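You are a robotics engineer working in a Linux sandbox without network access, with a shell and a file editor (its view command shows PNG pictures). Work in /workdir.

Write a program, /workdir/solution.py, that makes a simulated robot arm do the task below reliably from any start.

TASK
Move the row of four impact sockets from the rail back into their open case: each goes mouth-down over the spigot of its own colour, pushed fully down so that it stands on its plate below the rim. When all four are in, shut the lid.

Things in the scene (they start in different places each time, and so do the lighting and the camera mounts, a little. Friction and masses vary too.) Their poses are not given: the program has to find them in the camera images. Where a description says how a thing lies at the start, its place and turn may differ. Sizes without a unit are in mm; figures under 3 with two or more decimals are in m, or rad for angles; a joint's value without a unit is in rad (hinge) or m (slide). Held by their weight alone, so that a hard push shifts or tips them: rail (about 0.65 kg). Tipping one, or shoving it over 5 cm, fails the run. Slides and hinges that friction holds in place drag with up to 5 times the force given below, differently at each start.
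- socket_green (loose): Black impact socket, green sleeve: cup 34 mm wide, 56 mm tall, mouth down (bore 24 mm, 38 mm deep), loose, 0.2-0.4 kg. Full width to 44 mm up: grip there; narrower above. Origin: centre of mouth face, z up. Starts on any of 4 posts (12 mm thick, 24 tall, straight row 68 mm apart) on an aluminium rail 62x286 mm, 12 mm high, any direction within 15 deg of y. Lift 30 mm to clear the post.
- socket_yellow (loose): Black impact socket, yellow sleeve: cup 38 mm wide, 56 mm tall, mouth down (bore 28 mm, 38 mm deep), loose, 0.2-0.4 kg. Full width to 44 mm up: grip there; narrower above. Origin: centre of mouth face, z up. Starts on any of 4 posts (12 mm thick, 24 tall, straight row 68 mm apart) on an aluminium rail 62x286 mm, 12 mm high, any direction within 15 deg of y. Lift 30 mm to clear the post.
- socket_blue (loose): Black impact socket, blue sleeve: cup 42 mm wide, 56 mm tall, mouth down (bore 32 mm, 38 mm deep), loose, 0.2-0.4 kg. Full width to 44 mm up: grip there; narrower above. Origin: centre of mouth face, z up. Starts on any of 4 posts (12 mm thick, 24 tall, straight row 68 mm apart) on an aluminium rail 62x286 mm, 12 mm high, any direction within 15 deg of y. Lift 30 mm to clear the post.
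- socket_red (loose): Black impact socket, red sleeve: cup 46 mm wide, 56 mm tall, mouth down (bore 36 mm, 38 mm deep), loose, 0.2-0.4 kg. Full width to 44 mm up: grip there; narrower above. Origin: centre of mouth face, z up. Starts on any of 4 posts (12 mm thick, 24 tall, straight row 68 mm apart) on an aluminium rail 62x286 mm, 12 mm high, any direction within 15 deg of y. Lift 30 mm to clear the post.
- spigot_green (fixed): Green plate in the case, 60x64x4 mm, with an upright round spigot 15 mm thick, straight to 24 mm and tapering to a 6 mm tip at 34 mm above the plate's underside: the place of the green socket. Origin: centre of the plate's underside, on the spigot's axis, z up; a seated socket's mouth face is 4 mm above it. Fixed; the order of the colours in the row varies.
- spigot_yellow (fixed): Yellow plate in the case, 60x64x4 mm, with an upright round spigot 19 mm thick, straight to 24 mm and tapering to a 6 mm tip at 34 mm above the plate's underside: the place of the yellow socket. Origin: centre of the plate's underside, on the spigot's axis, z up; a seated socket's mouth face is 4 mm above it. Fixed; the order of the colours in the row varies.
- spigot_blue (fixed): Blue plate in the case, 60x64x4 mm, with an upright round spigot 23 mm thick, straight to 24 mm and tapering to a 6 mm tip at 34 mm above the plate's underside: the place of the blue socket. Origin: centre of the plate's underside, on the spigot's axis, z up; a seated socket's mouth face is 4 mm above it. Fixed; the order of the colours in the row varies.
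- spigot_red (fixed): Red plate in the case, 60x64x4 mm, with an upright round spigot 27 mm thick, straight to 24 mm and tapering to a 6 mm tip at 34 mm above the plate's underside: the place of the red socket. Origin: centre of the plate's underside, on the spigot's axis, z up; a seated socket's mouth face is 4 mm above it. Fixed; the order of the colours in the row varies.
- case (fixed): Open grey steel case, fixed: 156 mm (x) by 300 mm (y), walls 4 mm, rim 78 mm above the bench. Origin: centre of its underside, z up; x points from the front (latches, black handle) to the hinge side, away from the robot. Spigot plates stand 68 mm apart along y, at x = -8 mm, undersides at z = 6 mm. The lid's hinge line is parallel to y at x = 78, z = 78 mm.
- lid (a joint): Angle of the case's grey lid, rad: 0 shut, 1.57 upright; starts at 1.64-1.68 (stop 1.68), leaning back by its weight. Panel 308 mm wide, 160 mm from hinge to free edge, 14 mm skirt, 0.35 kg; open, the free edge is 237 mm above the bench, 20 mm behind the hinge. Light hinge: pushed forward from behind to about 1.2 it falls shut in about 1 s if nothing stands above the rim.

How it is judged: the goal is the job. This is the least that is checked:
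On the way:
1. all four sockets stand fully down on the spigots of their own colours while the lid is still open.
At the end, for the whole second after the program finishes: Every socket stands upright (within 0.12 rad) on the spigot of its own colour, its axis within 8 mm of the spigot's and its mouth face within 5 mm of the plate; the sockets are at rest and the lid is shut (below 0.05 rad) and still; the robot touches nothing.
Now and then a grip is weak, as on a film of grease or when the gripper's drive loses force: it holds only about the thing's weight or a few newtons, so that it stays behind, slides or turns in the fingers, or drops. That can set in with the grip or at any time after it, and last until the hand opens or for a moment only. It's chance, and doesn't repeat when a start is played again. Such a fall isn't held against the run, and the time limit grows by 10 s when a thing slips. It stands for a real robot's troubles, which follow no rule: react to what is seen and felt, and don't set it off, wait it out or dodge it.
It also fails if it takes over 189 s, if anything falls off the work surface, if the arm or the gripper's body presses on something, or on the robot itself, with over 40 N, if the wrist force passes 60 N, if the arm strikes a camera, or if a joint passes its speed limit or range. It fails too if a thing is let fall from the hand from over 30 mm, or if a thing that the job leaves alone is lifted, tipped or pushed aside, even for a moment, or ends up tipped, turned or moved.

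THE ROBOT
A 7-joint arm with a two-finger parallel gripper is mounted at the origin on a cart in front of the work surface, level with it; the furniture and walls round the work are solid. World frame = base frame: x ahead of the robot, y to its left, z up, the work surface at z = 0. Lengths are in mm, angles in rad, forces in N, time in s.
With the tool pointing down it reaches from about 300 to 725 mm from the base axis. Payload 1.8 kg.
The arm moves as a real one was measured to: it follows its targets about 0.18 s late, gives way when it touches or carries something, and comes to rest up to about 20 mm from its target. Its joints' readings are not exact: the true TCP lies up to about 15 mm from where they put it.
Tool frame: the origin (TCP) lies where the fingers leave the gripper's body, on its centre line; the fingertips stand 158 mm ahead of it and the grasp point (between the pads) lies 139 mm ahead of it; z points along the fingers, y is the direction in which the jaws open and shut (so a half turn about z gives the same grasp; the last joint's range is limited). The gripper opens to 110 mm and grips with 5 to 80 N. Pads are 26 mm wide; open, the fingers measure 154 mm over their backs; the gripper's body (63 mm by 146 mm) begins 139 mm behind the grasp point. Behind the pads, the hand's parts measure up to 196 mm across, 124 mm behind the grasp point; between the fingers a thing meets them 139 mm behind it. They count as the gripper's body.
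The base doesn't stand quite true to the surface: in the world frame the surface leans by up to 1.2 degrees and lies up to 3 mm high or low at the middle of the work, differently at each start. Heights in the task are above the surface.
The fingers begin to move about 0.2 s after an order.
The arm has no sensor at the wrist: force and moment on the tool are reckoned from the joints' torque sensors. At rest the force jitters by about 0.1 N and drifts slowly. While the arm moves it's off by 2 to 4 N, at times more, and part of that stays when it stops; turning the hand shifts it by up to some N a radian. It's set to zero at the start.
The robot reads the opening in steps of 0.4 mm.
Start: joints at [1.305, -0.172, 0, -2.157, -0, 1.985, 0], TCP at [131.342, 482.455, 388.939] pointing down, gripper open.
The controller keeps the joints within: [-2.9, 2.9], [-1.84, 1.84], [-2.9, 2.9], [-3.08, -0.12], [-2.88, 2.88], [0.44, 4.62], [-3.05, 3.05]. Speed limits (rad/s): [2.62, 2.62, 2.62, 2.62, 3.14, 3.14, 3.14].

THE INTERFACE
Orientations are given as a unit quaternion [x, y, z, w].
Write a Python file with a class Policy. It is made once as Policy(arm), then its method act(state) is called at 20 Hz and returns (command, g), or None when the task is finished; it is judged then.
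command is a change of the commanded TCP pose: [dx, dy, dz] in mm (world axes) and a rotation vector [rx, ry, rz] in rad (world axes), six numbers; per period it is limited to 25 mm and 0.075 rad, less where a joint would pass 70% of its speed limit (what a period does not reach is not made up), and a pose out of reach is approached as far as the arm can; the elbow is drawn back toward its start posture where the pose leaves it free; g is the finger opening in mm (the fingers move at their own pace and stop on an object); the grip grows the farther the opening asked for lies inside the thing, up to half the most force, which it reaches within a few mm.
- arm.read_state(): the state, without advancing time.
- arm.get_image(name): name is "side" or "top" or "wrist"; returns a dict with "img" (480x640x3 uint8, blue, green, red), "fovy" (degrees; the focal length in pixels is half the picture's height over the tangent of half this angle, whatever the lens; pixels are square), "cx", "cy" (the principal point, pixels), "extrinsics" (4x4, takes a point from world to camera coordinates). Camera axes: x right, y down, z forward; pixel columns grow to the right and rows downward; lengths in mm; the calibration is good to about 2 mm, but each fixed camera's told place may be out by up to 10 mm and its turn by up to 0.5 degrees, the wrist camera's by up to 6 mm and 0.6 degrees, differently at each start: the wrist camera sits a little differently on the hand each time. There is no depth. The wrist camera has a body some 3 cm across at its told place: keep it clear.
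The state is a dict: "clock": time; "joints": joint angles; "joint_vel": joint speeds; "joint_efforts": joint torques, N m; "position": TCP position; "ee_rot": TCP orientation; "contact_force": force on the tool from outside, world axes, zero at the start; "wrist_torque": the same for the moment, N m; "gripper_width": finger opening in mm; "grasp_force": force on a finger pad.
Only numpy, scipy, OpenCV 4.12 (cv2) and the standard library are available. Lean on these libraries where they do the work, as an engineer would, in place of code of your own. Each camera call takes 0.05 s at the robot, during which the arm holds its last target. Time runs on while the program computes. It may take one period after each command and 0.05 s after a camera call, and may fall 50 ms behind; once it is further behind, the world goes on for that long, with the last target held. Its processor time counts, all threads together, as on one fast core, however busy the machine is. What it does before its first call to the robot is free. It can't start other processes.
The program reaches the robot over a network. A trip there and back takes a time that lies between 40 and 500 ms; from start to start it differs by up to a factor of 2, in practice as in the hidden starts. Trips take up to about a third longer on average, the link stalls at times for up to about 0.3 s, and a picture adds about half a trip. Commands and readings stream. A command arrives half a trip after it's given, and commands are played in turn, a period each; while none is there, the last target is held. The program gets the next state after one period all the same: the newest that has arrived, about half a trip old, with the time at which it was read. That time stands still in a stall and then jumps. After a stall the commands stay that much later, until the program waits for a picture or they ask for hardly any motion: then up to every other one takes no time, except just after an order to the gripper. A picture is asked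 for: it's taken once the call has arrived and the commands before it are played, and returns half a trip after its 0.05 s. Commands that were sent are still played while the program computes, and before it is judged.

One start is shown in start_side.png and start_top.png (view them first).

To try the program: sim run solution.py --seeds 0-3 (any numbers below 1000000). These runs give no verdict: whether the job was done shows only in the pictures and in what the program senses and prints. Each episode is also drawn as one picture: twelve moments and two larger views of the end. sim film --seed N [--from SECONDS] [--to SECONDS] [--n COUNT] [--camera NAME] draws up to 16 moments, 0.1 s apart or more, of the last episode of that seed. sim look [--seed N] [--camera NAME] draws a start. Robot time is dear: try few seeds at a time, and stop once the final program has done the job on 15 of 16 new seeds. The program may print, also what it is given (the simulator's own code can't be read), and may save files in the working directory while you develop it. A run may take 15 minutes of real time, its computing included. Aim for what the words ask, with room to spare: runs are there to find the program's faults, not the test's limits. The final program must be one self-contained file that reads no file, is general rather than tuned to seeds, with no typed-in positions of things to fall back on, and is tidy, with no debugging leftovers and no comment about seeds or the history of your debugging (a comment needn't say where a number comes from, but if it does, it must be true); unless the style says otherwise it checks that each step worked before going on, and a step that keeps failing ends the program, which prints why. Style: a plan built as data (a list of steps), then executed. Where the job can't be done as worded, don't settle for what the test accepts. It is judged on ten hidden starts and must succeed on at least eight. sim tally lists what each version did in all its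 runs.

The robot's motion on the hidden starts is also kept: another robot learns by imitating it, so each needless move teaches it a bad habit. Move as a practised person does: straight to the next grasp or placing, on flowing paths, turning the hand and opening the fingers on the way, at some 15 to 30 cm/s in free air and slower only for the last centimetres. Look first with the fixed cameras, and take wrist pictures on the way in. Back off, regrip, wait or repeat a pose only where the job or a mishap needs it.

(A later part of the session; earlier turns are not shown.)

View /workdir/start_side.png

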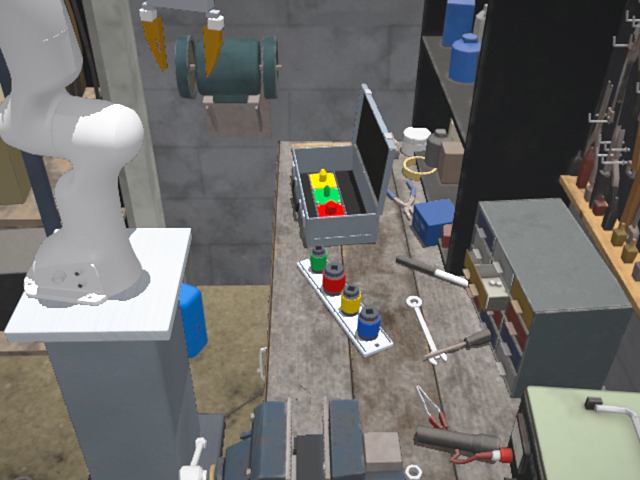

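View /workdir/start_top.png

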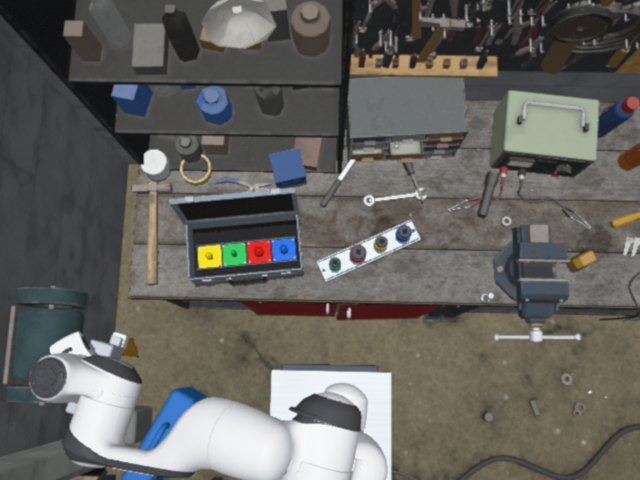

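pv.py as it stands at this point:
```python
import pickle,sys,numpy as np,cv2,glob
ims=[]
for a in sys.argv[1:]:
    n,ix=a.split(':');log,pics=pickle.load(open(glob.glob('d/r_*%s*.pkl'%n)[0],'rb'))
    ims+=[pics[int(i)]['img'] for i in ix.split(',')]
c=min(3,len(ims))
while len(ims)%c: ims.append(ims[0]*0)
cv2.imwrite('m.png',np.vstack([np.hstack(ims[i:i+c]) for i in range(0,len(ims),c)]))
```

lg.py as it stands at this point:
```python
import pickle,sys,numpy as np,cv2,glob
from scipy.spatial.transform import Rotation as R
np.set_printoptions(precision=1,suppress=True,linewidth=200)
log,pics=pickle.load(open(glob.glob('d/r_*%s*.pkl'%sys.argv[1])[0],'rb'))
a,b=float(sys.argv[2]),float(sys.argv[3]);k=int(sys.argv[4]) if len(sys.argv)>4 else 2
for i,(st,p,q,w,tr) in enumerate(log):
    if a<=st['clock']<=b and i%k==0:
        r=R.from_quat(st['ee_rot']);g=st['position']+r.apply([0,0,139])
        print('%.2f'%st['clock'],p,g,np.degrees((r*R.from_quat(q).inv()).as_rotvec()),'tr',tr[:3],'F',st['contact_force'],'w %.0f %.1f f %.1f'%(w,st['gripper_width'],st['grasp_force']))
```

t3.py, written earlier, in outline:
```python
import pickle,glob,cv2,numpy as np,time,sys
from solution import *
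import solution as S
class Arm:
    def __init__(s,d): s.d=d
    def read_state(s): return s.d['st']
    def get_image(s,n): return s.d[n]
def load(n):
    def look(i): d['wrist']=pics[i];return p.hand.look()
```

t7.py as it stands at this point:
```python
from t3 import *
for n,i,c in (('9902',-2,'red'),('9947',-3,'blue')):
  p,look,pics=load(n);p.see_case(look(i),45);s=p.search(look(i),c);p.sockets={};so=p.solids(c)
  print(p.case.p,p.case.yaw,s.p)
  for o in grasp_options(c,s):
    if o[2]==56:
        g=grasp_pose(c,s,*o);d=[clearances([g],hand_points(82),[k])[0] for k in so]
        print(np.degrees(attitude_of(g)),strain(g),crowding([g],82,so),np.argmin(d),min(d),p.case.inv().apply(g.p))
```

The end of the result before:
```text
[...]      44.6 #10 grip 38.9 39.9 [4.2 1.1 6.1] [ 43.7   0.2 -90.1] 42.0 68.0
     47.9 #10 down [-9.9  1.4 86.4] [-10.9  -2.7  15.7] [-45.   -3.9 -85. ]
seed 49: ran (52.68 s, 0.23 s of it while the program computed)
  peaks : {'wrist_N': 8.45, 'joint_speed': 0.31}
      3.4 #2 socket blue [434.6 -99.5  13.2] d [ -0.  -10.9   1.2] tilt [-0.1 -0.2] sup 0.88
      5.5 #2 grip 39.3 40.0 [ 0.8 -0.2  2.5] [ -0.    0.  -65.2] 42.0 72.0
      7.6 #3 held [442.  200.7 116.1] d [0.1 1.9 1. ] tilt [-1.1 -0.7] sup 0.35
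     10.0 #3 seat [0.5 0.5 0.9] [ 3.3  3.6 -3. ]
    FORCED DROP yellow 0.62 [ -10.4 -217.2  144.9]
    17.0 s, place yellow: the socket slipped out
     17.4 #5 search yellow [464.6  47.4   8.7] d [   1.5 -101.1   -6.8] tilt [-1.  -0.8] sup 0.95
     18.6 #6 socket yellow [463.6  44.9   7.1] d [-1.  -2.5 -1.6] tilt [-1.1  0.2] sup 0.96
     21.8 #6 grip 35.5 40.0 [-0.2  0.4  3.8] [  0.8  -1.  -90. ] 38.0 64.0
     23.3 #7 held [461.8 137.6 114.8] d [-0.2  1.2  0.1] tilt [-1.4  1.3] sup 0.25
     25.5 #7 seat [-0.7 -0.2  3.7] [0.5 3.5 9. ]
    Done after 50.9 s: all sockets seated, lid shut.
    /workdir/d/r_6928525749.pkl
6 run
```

```bash
cd /workdir; grep -A8 "FORCED DROP red 0.31" o.txt; python3 pv.py 6350:5,6,7,8 3402:9,10; sim film --seed 48 --from 44 --to 48.2 --n 4;  sim film --seed 44 --from 27 --to 34 --n 4
```

View /workdir/m.png

```text
    FORCED DROP red 0.31 [ -60.7 -379.1  142.9]
    37.6 s, place red: the socket slipped out
     37.9 #9 case [454.4 223.5   1.7] d [-2.2 -1.7 -2. ] tilt [-0.   0.1] sup 0.37
     37.9 #9 seated red 11.6
     39.5 #10 case [457.8 221.7   3. ] d [ 3.4 -1.8  1.3] tilt [-0.   0.2] sup 0.78
     39.5 #10 seated green 56.9
     39.5 #10 seated yellow 53.3
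     39.5 #10 seated blue 50.1
     39.5 #10 seated red 2.7
picture: /workdir/pics/part_0_48.png
picture: /workdir/pics/part_1_44.png
```

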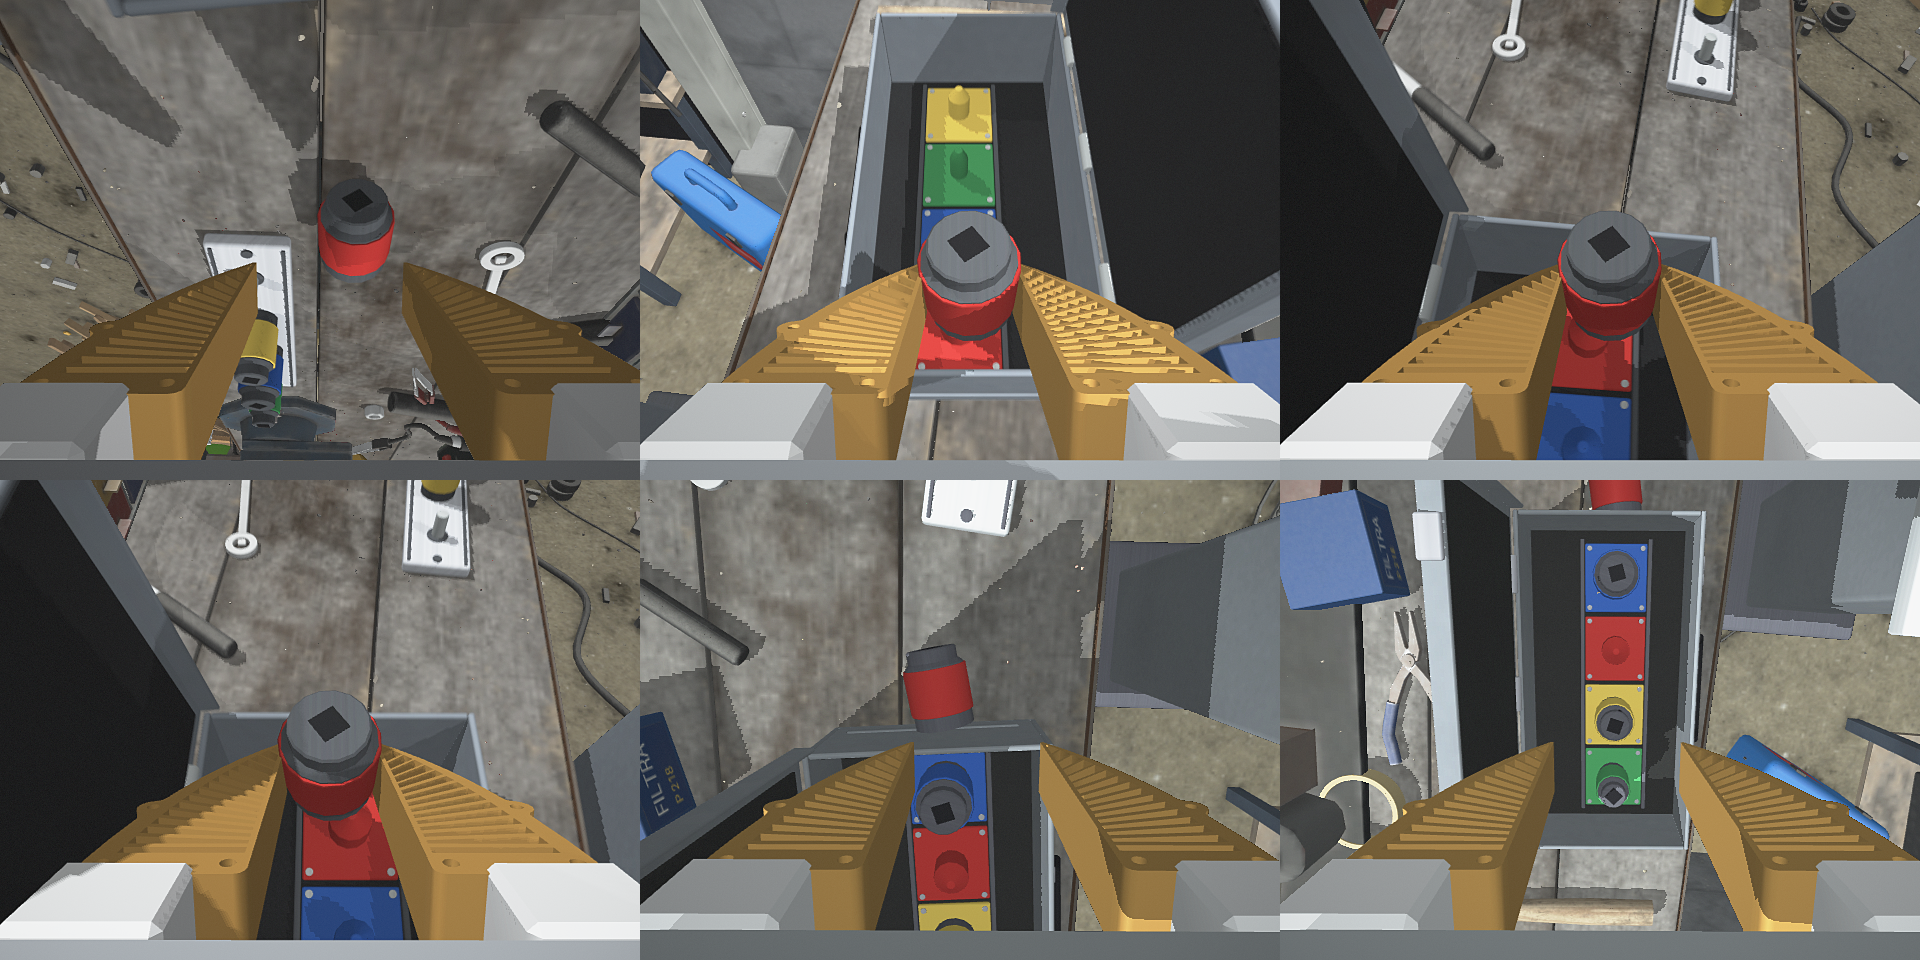

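```bash
cd /workdir; python3 lg.py 6350 26 37 5; python3 - <<'E'
import pickle,glob,numpy as np
np.set_printoptions(precision=2,suppress=True)
log,_=pickle.load(open(glob.glob('/workdir/d/r_*6350.pkl')[0],'rb'))
for st,*_ in log[::20]:
    if st['clock']>12: print('%.1f'%st['clock'],st['joints'])
E
```

View /workdir/pics/part_1_44.png

View /workdir/pics/part_0_48.png

```text
26.23 [516.9 -47.   78.1] [518.4 -50.   39.3] [-1.3 -0.6  0.1] tr [8.1 2.  3.5] F [-6.  -1.7 -1.8] w 32 43.1 f 39.8
26.48 [516.6 -42.7 120.3] [517.8 -49.7  39.5] [-3.2 -0.8 -0.1] tr [8.1 2.  3.5] F [-3.9 -1.1 -4.7] w 32 43.1 f 39.8
26.74 [514.7 -14.1 134.2] [518.5 -45.3  49. ] [-14.7  -1.7  -0.5] tr [8.1 2.  3.5] F [-9.2 -0.4 -8.4] w 32 43.1 f 39.7
26.98 [512.1  25.6 134.2] [516.5 -42.5  84.5] [-30.9  -2.   -0.5] tr [ 6.8 -0.2  3.5] F [-11.2  -0.9 -20.1] w 32 43.1 f 39.7
27.25 [509.5  65.2 134.2] [511.9 -12.2 105.1] [-37.8  -1.2  -1.9] tr [10.6 -2.1  4.9] F [-0.3  2.5 -6.6] w 32 43.1 f 39.7
27.50 [506.8 104.8 134.2] [522.8  24.3 131.4] [-37.5  -1.7  -2.6] tr [ 5.2 -2.4  6.9] F [ 1.  -0.7 -2.7] w 32 43.1 f 39.7
27.75 [504.4 141.2 134.2] [518.7  59.6 131.1] [-36.2  -1.1  -2. ] tr [ 4.6 -2.4  6.2] F [-0.6 -1.1 -0.5] w 32 43.1 f 39.7
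28.00 [503.6 154.3 134.2] [513.7  96.7 131.6] [-24.1  -1.3  -1. ] tr [ 3.6 -2.6  8.4] F [-0.2 -2.  -2.8] w 32 43.1 f 39.8
28.69 [503.5 154.7 134. ] [501.2 144.2 125.6] [-1.1 -2.4  2.2] tr [ 5.1 -1.4  9.9] F [-0.4 -4.3 -4.2] w 32 43.1 f 39.8
28.93 [503.  156.3 133.1] [502.3 145.9 126.9] [ 5.6 -9.3 12.7] tr [ 6.3 -1.2 11.1] F [-1.3 -5.2 -3.8] w 32 43.1 f 39.8
29.18 [502.4 158.3 131.9] [503.7 150.5 129.1] [ 12.5 -13.   22.7] tr [ 5.6  0.4 12.7] F [-0.5 -3.1 -3.7] w 32 43.1 f 39.8
29.43 [501.8 160.2 130.7] [507.8 152.1 129. ] [ 13.6 -10.5  26.3] tr [ 3.9  2.6 14.6] F [-0.7 -4.3 -3. ] w 32 43.1 f 39.8
29.69 [501.2 162.2 129.6] [510.8 160.3 134.1] [14.  -7.7 28.3] tr [ 1.8  0.8 12.7] F [ 1.1 -3.1 -3.9] w 32 43.1 f 39.8
29.91 [500.6 164.2 128.4] [508.3 162.6 134.2] [14.8 -4.9 31.3] tr [ 0.3  0.1 11.6] F [ 1.4 -1.8 -3.6] w 32 43.1 f 39.8
30.18 [500.  166.1 127.3] [503.1 163.1 131.5] [13.6 -0.7 30.3] tr [-0.5 -0.1 11. ] F [ 1.9 -3.4 -3.8] w 32 43.1 f 39.7
30.43 [499.4 168.1 126.1] [499.  163.1 128.5] [13.   3.  30.1] tr [ 0.5  0.6 11. ] F [ 0.3 -4.2 -3.7] w 32 43.1 f 39.7
30.68 [498.8 170.1 124.9] [497.9 165.9 128.3] [12.8  5.3 29.8] tr [ 1.3  0.7 10.7] F [ 3.  -3.5 -3.2] w 32 43.1 f 39.7
30.94 [498.2 172.  123.8] [493.2 167.2 128.5] [12.5  8.5 28.6] tr [3.3 0.9 9.6] F [ 1.3 -3.9 -3.2] w 32 43.1 f 39.7
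31.20 [497.6 174.  122.6] [492.  168.4 127.8] [12.2 12.5 26.8] tr [5.2 1.9 8.4] F [ 0.8 -3.5 -1.9] w 32 43.1 f 39.8
31.43 [497.  175.9 121.5] [492.3 171.4 125.1] [12.4 16.9 26.2] tr [6.8 1.9 8.1] F [-0.  -4.  -0.4] w 32 43.1 f 39.8
31.66 [496.7 177.  120.9] [493.  175.  122.1] [10.1 15.9 19.8] tr [8.7 1.2 8.6] F [ 0.5 -4.2 -1.5] w 32 43.1 f 39.8
32.32 [497.6 176.8 117.6] [500.1 180.4 114.2] [0.9 1.4 0.9] tr [ 7.7 -0.1 10.6] F [-1.4 -2.7 -2.6] w 32 43.1 f 39.8
32.57 [502.5 175.4  95.1] [502.4 178.9 116.1] [0.8 1.2 0.7] tr [ 5.  -0.7 12.5] F [-0.6 -2.6 -2. ] w 32 43.1 f 39.8
32.82 [504.2 174.9  67.8] [502.9 177.3 116.1] [0.5 1.  0.6] tr [ 3.4 -1.4 11. ] F [-1.4 -2.8 -1.1] w 32 43.1 f 39.8
33.07 [504.2 174.9  49.2] [501.  172.5 101.9] [-0.4  1.  -0.2] tr [ 4.2  0.6 11.4] F [ 0.4 -4.4 -0.4] w 32 43.1 f 39.8
33.30 [504.2 174.9  34.2] [500.9 172.   72.3] [-0.8  0.8 -0.6] tr [ 6.   1.4 11.8] F [-0.9 -2.1 -1.8] w 32 43.1 f 39.8
33.58 [504.2 174.9  20.1] [503.3 175.   51.3] [-0.6  0.4 -0.1] tr [ 5.6  0.9 11.3] F [-2.8 -4.8 -1.8] w 32 43.1 f 39.8
33.81 [504.2 174.9  14.4] [505.6 175.1  40.4] [-0.4  0.1  0. ] tr [ 5.5  0.8 11.3] F [-2.8 -3.3 -0.8] w 32 43.1 f 39.8
34.08 [504.2 174.9  24.7] [505.5 175.4  39.3] [-0.9 -0.5 -0. ] tr [ 4.5  0.9 11.6] F [-4.2 -1.1  6.9] w 32 43.1 f 39.8
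34.33 [504.2 174.9  59.6] [505.7 175.4  39.3] [-1.2 -0.7  0.1] tr [4.5 0.9 9.5] F [-5.  -1.3  5.3] w 32 43.1 f 39.8
34.56 [504.1 175.1 103.7] [505.8 175.3  39.8] [-1.2 -0.8 -0. ] tr [3.5 0.6 9.5] F [-3.9 -2.4 -2.3] w 32 43.1 f 39.8
34.81 [504.  175.5 121.1] [508.1 177.9  51.8] [ 0.  -0.8 -0.5] tr [ 2.1 -0.4 10. ] F [-5.7 -1.9 -4.6] w 32 43.1 f 39.9
35.47 [504.4 175.5 115. ] [512.7 177.1 123.9] [ 0.9 -1.2  0.4] tr [-0.8 -1.7  8.2] F [-1.8 -3.8 -2.2] w 32 43.1 f 39.8
35.71 [505.7 175.2  88.8] [510.6 175.6 122.1] [ 0.7 -0.9  0.4] tr [-2.3 -1.2  8.5] F [-3.2 -3.3 -2.1] w 32 43.1 f 39.8
35.98 [505.9 175.2  63.3] [506.9 173.7 115.8] [ 0.4 -0.3  0.2] tr [-3.1 -0.6  8.9] F [-1.8 -1.6 -0.1] w 32 43.1 f 39.8
36.21 [505.9 175.2  46.3] [502.6 170.7  94.9] [-0.5  1.1  0.3] tr [-1.1  1.5  8.6] F [-0.1 -3.9 -2. ] w 32 43.1 f 39.8
36.48 [505.9 175.2  31.3] [502.1 170.7  65.3] [-0.7  1.5  0.6] tr [0.1 3.  8.8] F [-2.3 -2.7 -3.2] w 32 43.1 f 39.8
36.73 [505.9 175.2  18.4] [503.6 174.7  51.1] [-0.2  0.9  0.6] tr [0.2 2.3 9. ] F [-1.5 -3.9 -1.2] w 32 43.1 f 39.9
36.98 [505.9 175.2  16.6] [504.1 174.6  40. ] [-0.2  0.4  0.2] tr [0.7 2.6 8.8] F [-1.8 -3.   1.5] w 32 43.1 f 39.8
12.3 [-0.12  0.15 -0.14 -2.48  0.77  2.01  0.48]
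13.3 [-0.19  0.2  -0.06 -2.48  0.79  2.07  0.44]
14.3 [-0.23  0.2  -0.02 -2.48  0.79  2.07  0.44]
15.4 [-0.27 -0.04 -0.02 -2.47  0.7   1.92  0.44]
16.3 [-0.35  0.09 -0.06 -2.29  0.7   1.85 -0.77]
17.4 [-0.49  0.26  0.01 -2.05  0.68  1.79 -2.03]
18.4 [-0.56  0.37  0.07 -1.98  0.67  1.81 -2.41]
19.4 [-0.6   0.5   0.12 -1.98  0.67  1.95 -2.48]
20.4 [-0.63  0.52  0.15 -1.99  0.67  1.98 -2.49]
21.5 [-0.61  0.27  0.2  -2.05  0.57  1.97 -2.32]
23.0 [ 0.05  0.29  0.33 -2.15 -0.86  1.9  -0.67]
24.0 [ 0.13  0.34  0.18 -2.15 -0.91  1.95 -0.67]
25.0 [ 0.24  0.41  0.06 -2.14 -0.91  2.04 -0.63]
26.0 [ 0.33  0.41 -0.03 -2.14 -0.9   2.05 -0.63]
27.0 [ 0.38  0.31 -0.08 -2.15 -0.82  2.01 -0.75]
28.0 [ 0.18  0.05 -0.15 -2.23  0.39  2.21 -1.87]
29.4 [ 0.1   0.11 -0.08 -2.22  0.69  2.14 -1.79]
30.4 [ 0.22  0.02  0.06 -2.27  0.09  2.3  -0.08]
31.4 [ 0.43  0.16  0.12 -2.1  -0.46  2.05  1.57]
32.8 [ 0.68  0.41 -0.01 -1.86 -0.61  1.77  2.4 ]
33.8 [ 0.74  0.55 -0.08 -1.86 -0.62  1.89  2.48]
34.8 [ 0.78  0.53 -0.12 -1.86 -0.6   1.89  2.47]
36.2 [ 0.79  0.45 -0.14 -1.87 -0.58  1.82  2.4 ]
37.2 [ 0.82  0.55 -0.16 -1.87 -0.58  1.91  2.46]
38.6 [ 0.83  0.41 -0.18 -1.86 -0.56  1.81  2.39]
39.6 [ 0.83  0.52 -0.18 -1.87 -0.56  1.88  2.41]
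40.6 [ 0.84  0.56 -0.19 -1.87 -0.56  1.92  2.45]
42.0 [ 0.85  0.42 -0.2  -1.86 -0.56  1.81  2.39]
43.0 [ 0.85  0.55 -0.2  -1.87 -0.56  1.92  2.43]
```

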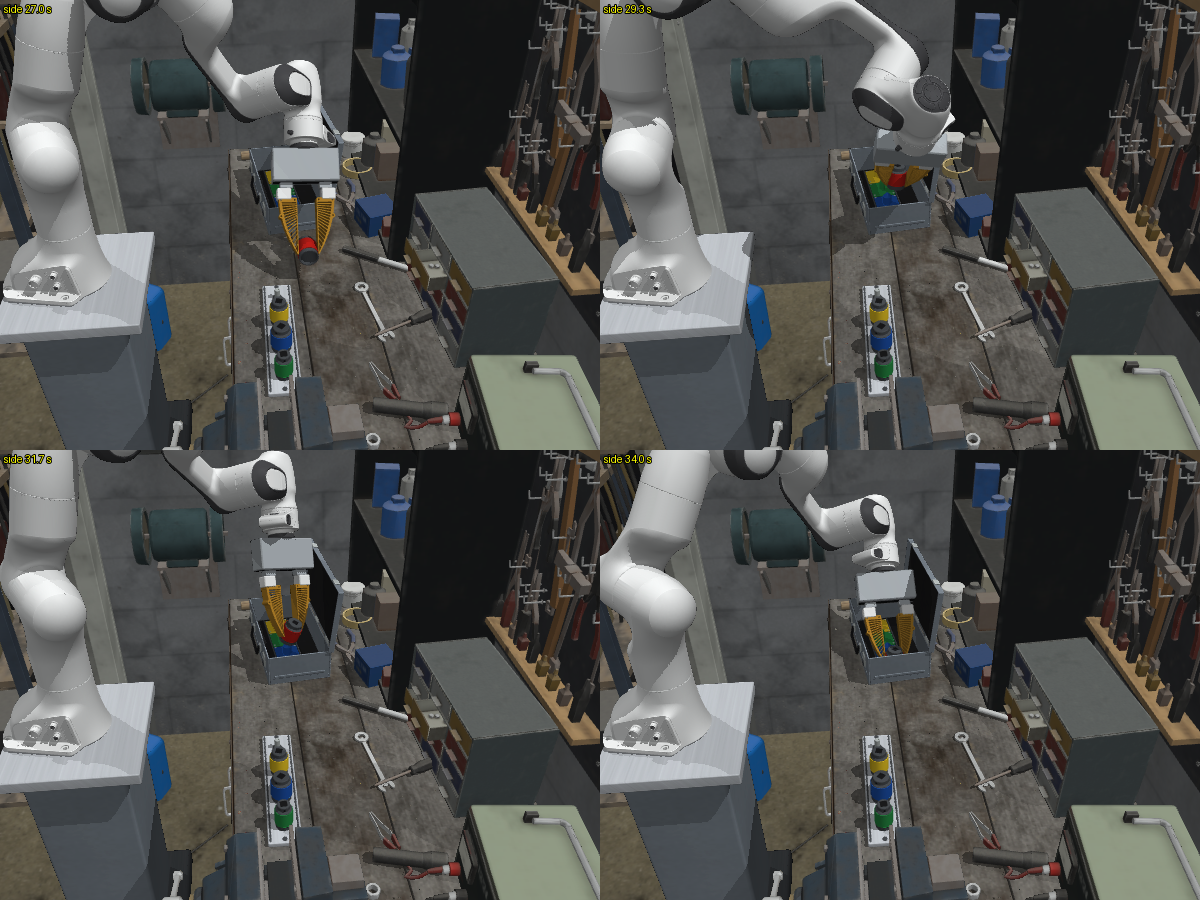

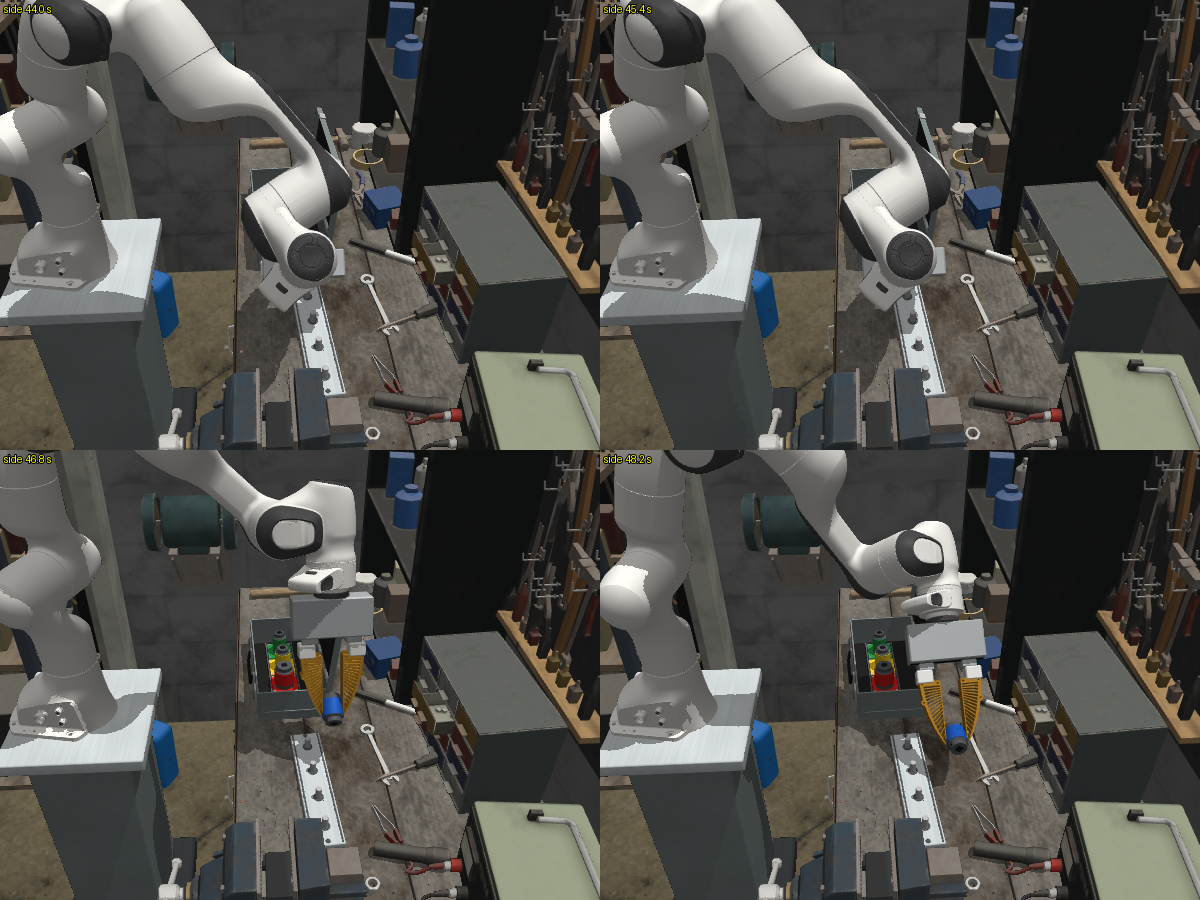

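```bash
cd /workdir; sed -n '/^seed 44/,/^seed 45/p' o.txt | grep "case \["; cat > t7.py <<'E'
from t3 import *
p,look,pics=load('6350');p.sockets={}
p.note=lambda t,f,g:print(t,f.pose.p,f.support)
p.see_case(look(3),45);c=p.case
ims=[]
for i in (6,7,8):
    pic=look(i);p.case=c
    p.held=pic.hand.inv()*Pose(pic.hand.p-[0,0,27]);p.see_held(pic,'red');b=socket_body('red',pic.hand*p.held)
    im=pics[i]['img'].copy();h=pic.hidden([b]);im[h>0]//=2
    al=align(pic,plate_outline(p.slots),c,30);print('align',al.p)
    p.see_case(pic,30,[b])
    for y in p.slots.values():
        cv2.polylines(im,[np.int32(pic.project(p.case.apply(plate_corners(y))))],True,(255,0,255))
    ims.append(im)
cv2.imwrite('m.png',np.hstack(ims))
E
python3 t7.py
```

View /workdir/m.png

```text
      8.7 #3 case [499.5 266.   -4.9] d [ 8.9  4.6 -8.9] tilt [-0.1  0.1] sup 0.78
     28.1 #6 case [494.4 266.8 -18.3] d [ -5.1   0.8 -13.4] tilt [-0.1  0.4] sup 0.41
     31.8 #7 case [501.5 265.2 -18.1] d [ 7.1 -1.7  0.3] tilt [-0.1  0.4] sup 0.17
     34.9 #8 case [503.4 265.3 -17.6] d [1.9 0.2 0.5] tilt [-0.1  0.4] sup 0.19
     38.0 #9 case [503.3 265.2 -17.1] d [-0.1 -0.1  0.5] tilt [-0.1  0.4] sup 0.19
     41.0 #10 case [503.1 265.6 -15.4] d [-0.1  0.3  1.7] tilt [-0.1  0.4] sup 0.19
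case [499.52 266.07  -5.08] 0.7862903225806451
held [503.31 149.63  97.36] 0.3375
align [495.37 256.96  -5.08]
case [494.42 266.83 -18.32] 0.4112903225806452
held [496.4  167.3   85.46] 0.3291139240506329
align [502.81 267.63  -5.08]
case [502.73 267.77  -5.01] 0.17338709677419356
held [517.22 164.59  85.03] 0.43037974683544306
align [501.72 267.3   -5.08]
case [502.01 268.32  -1.34] 0.21774193548387097
```

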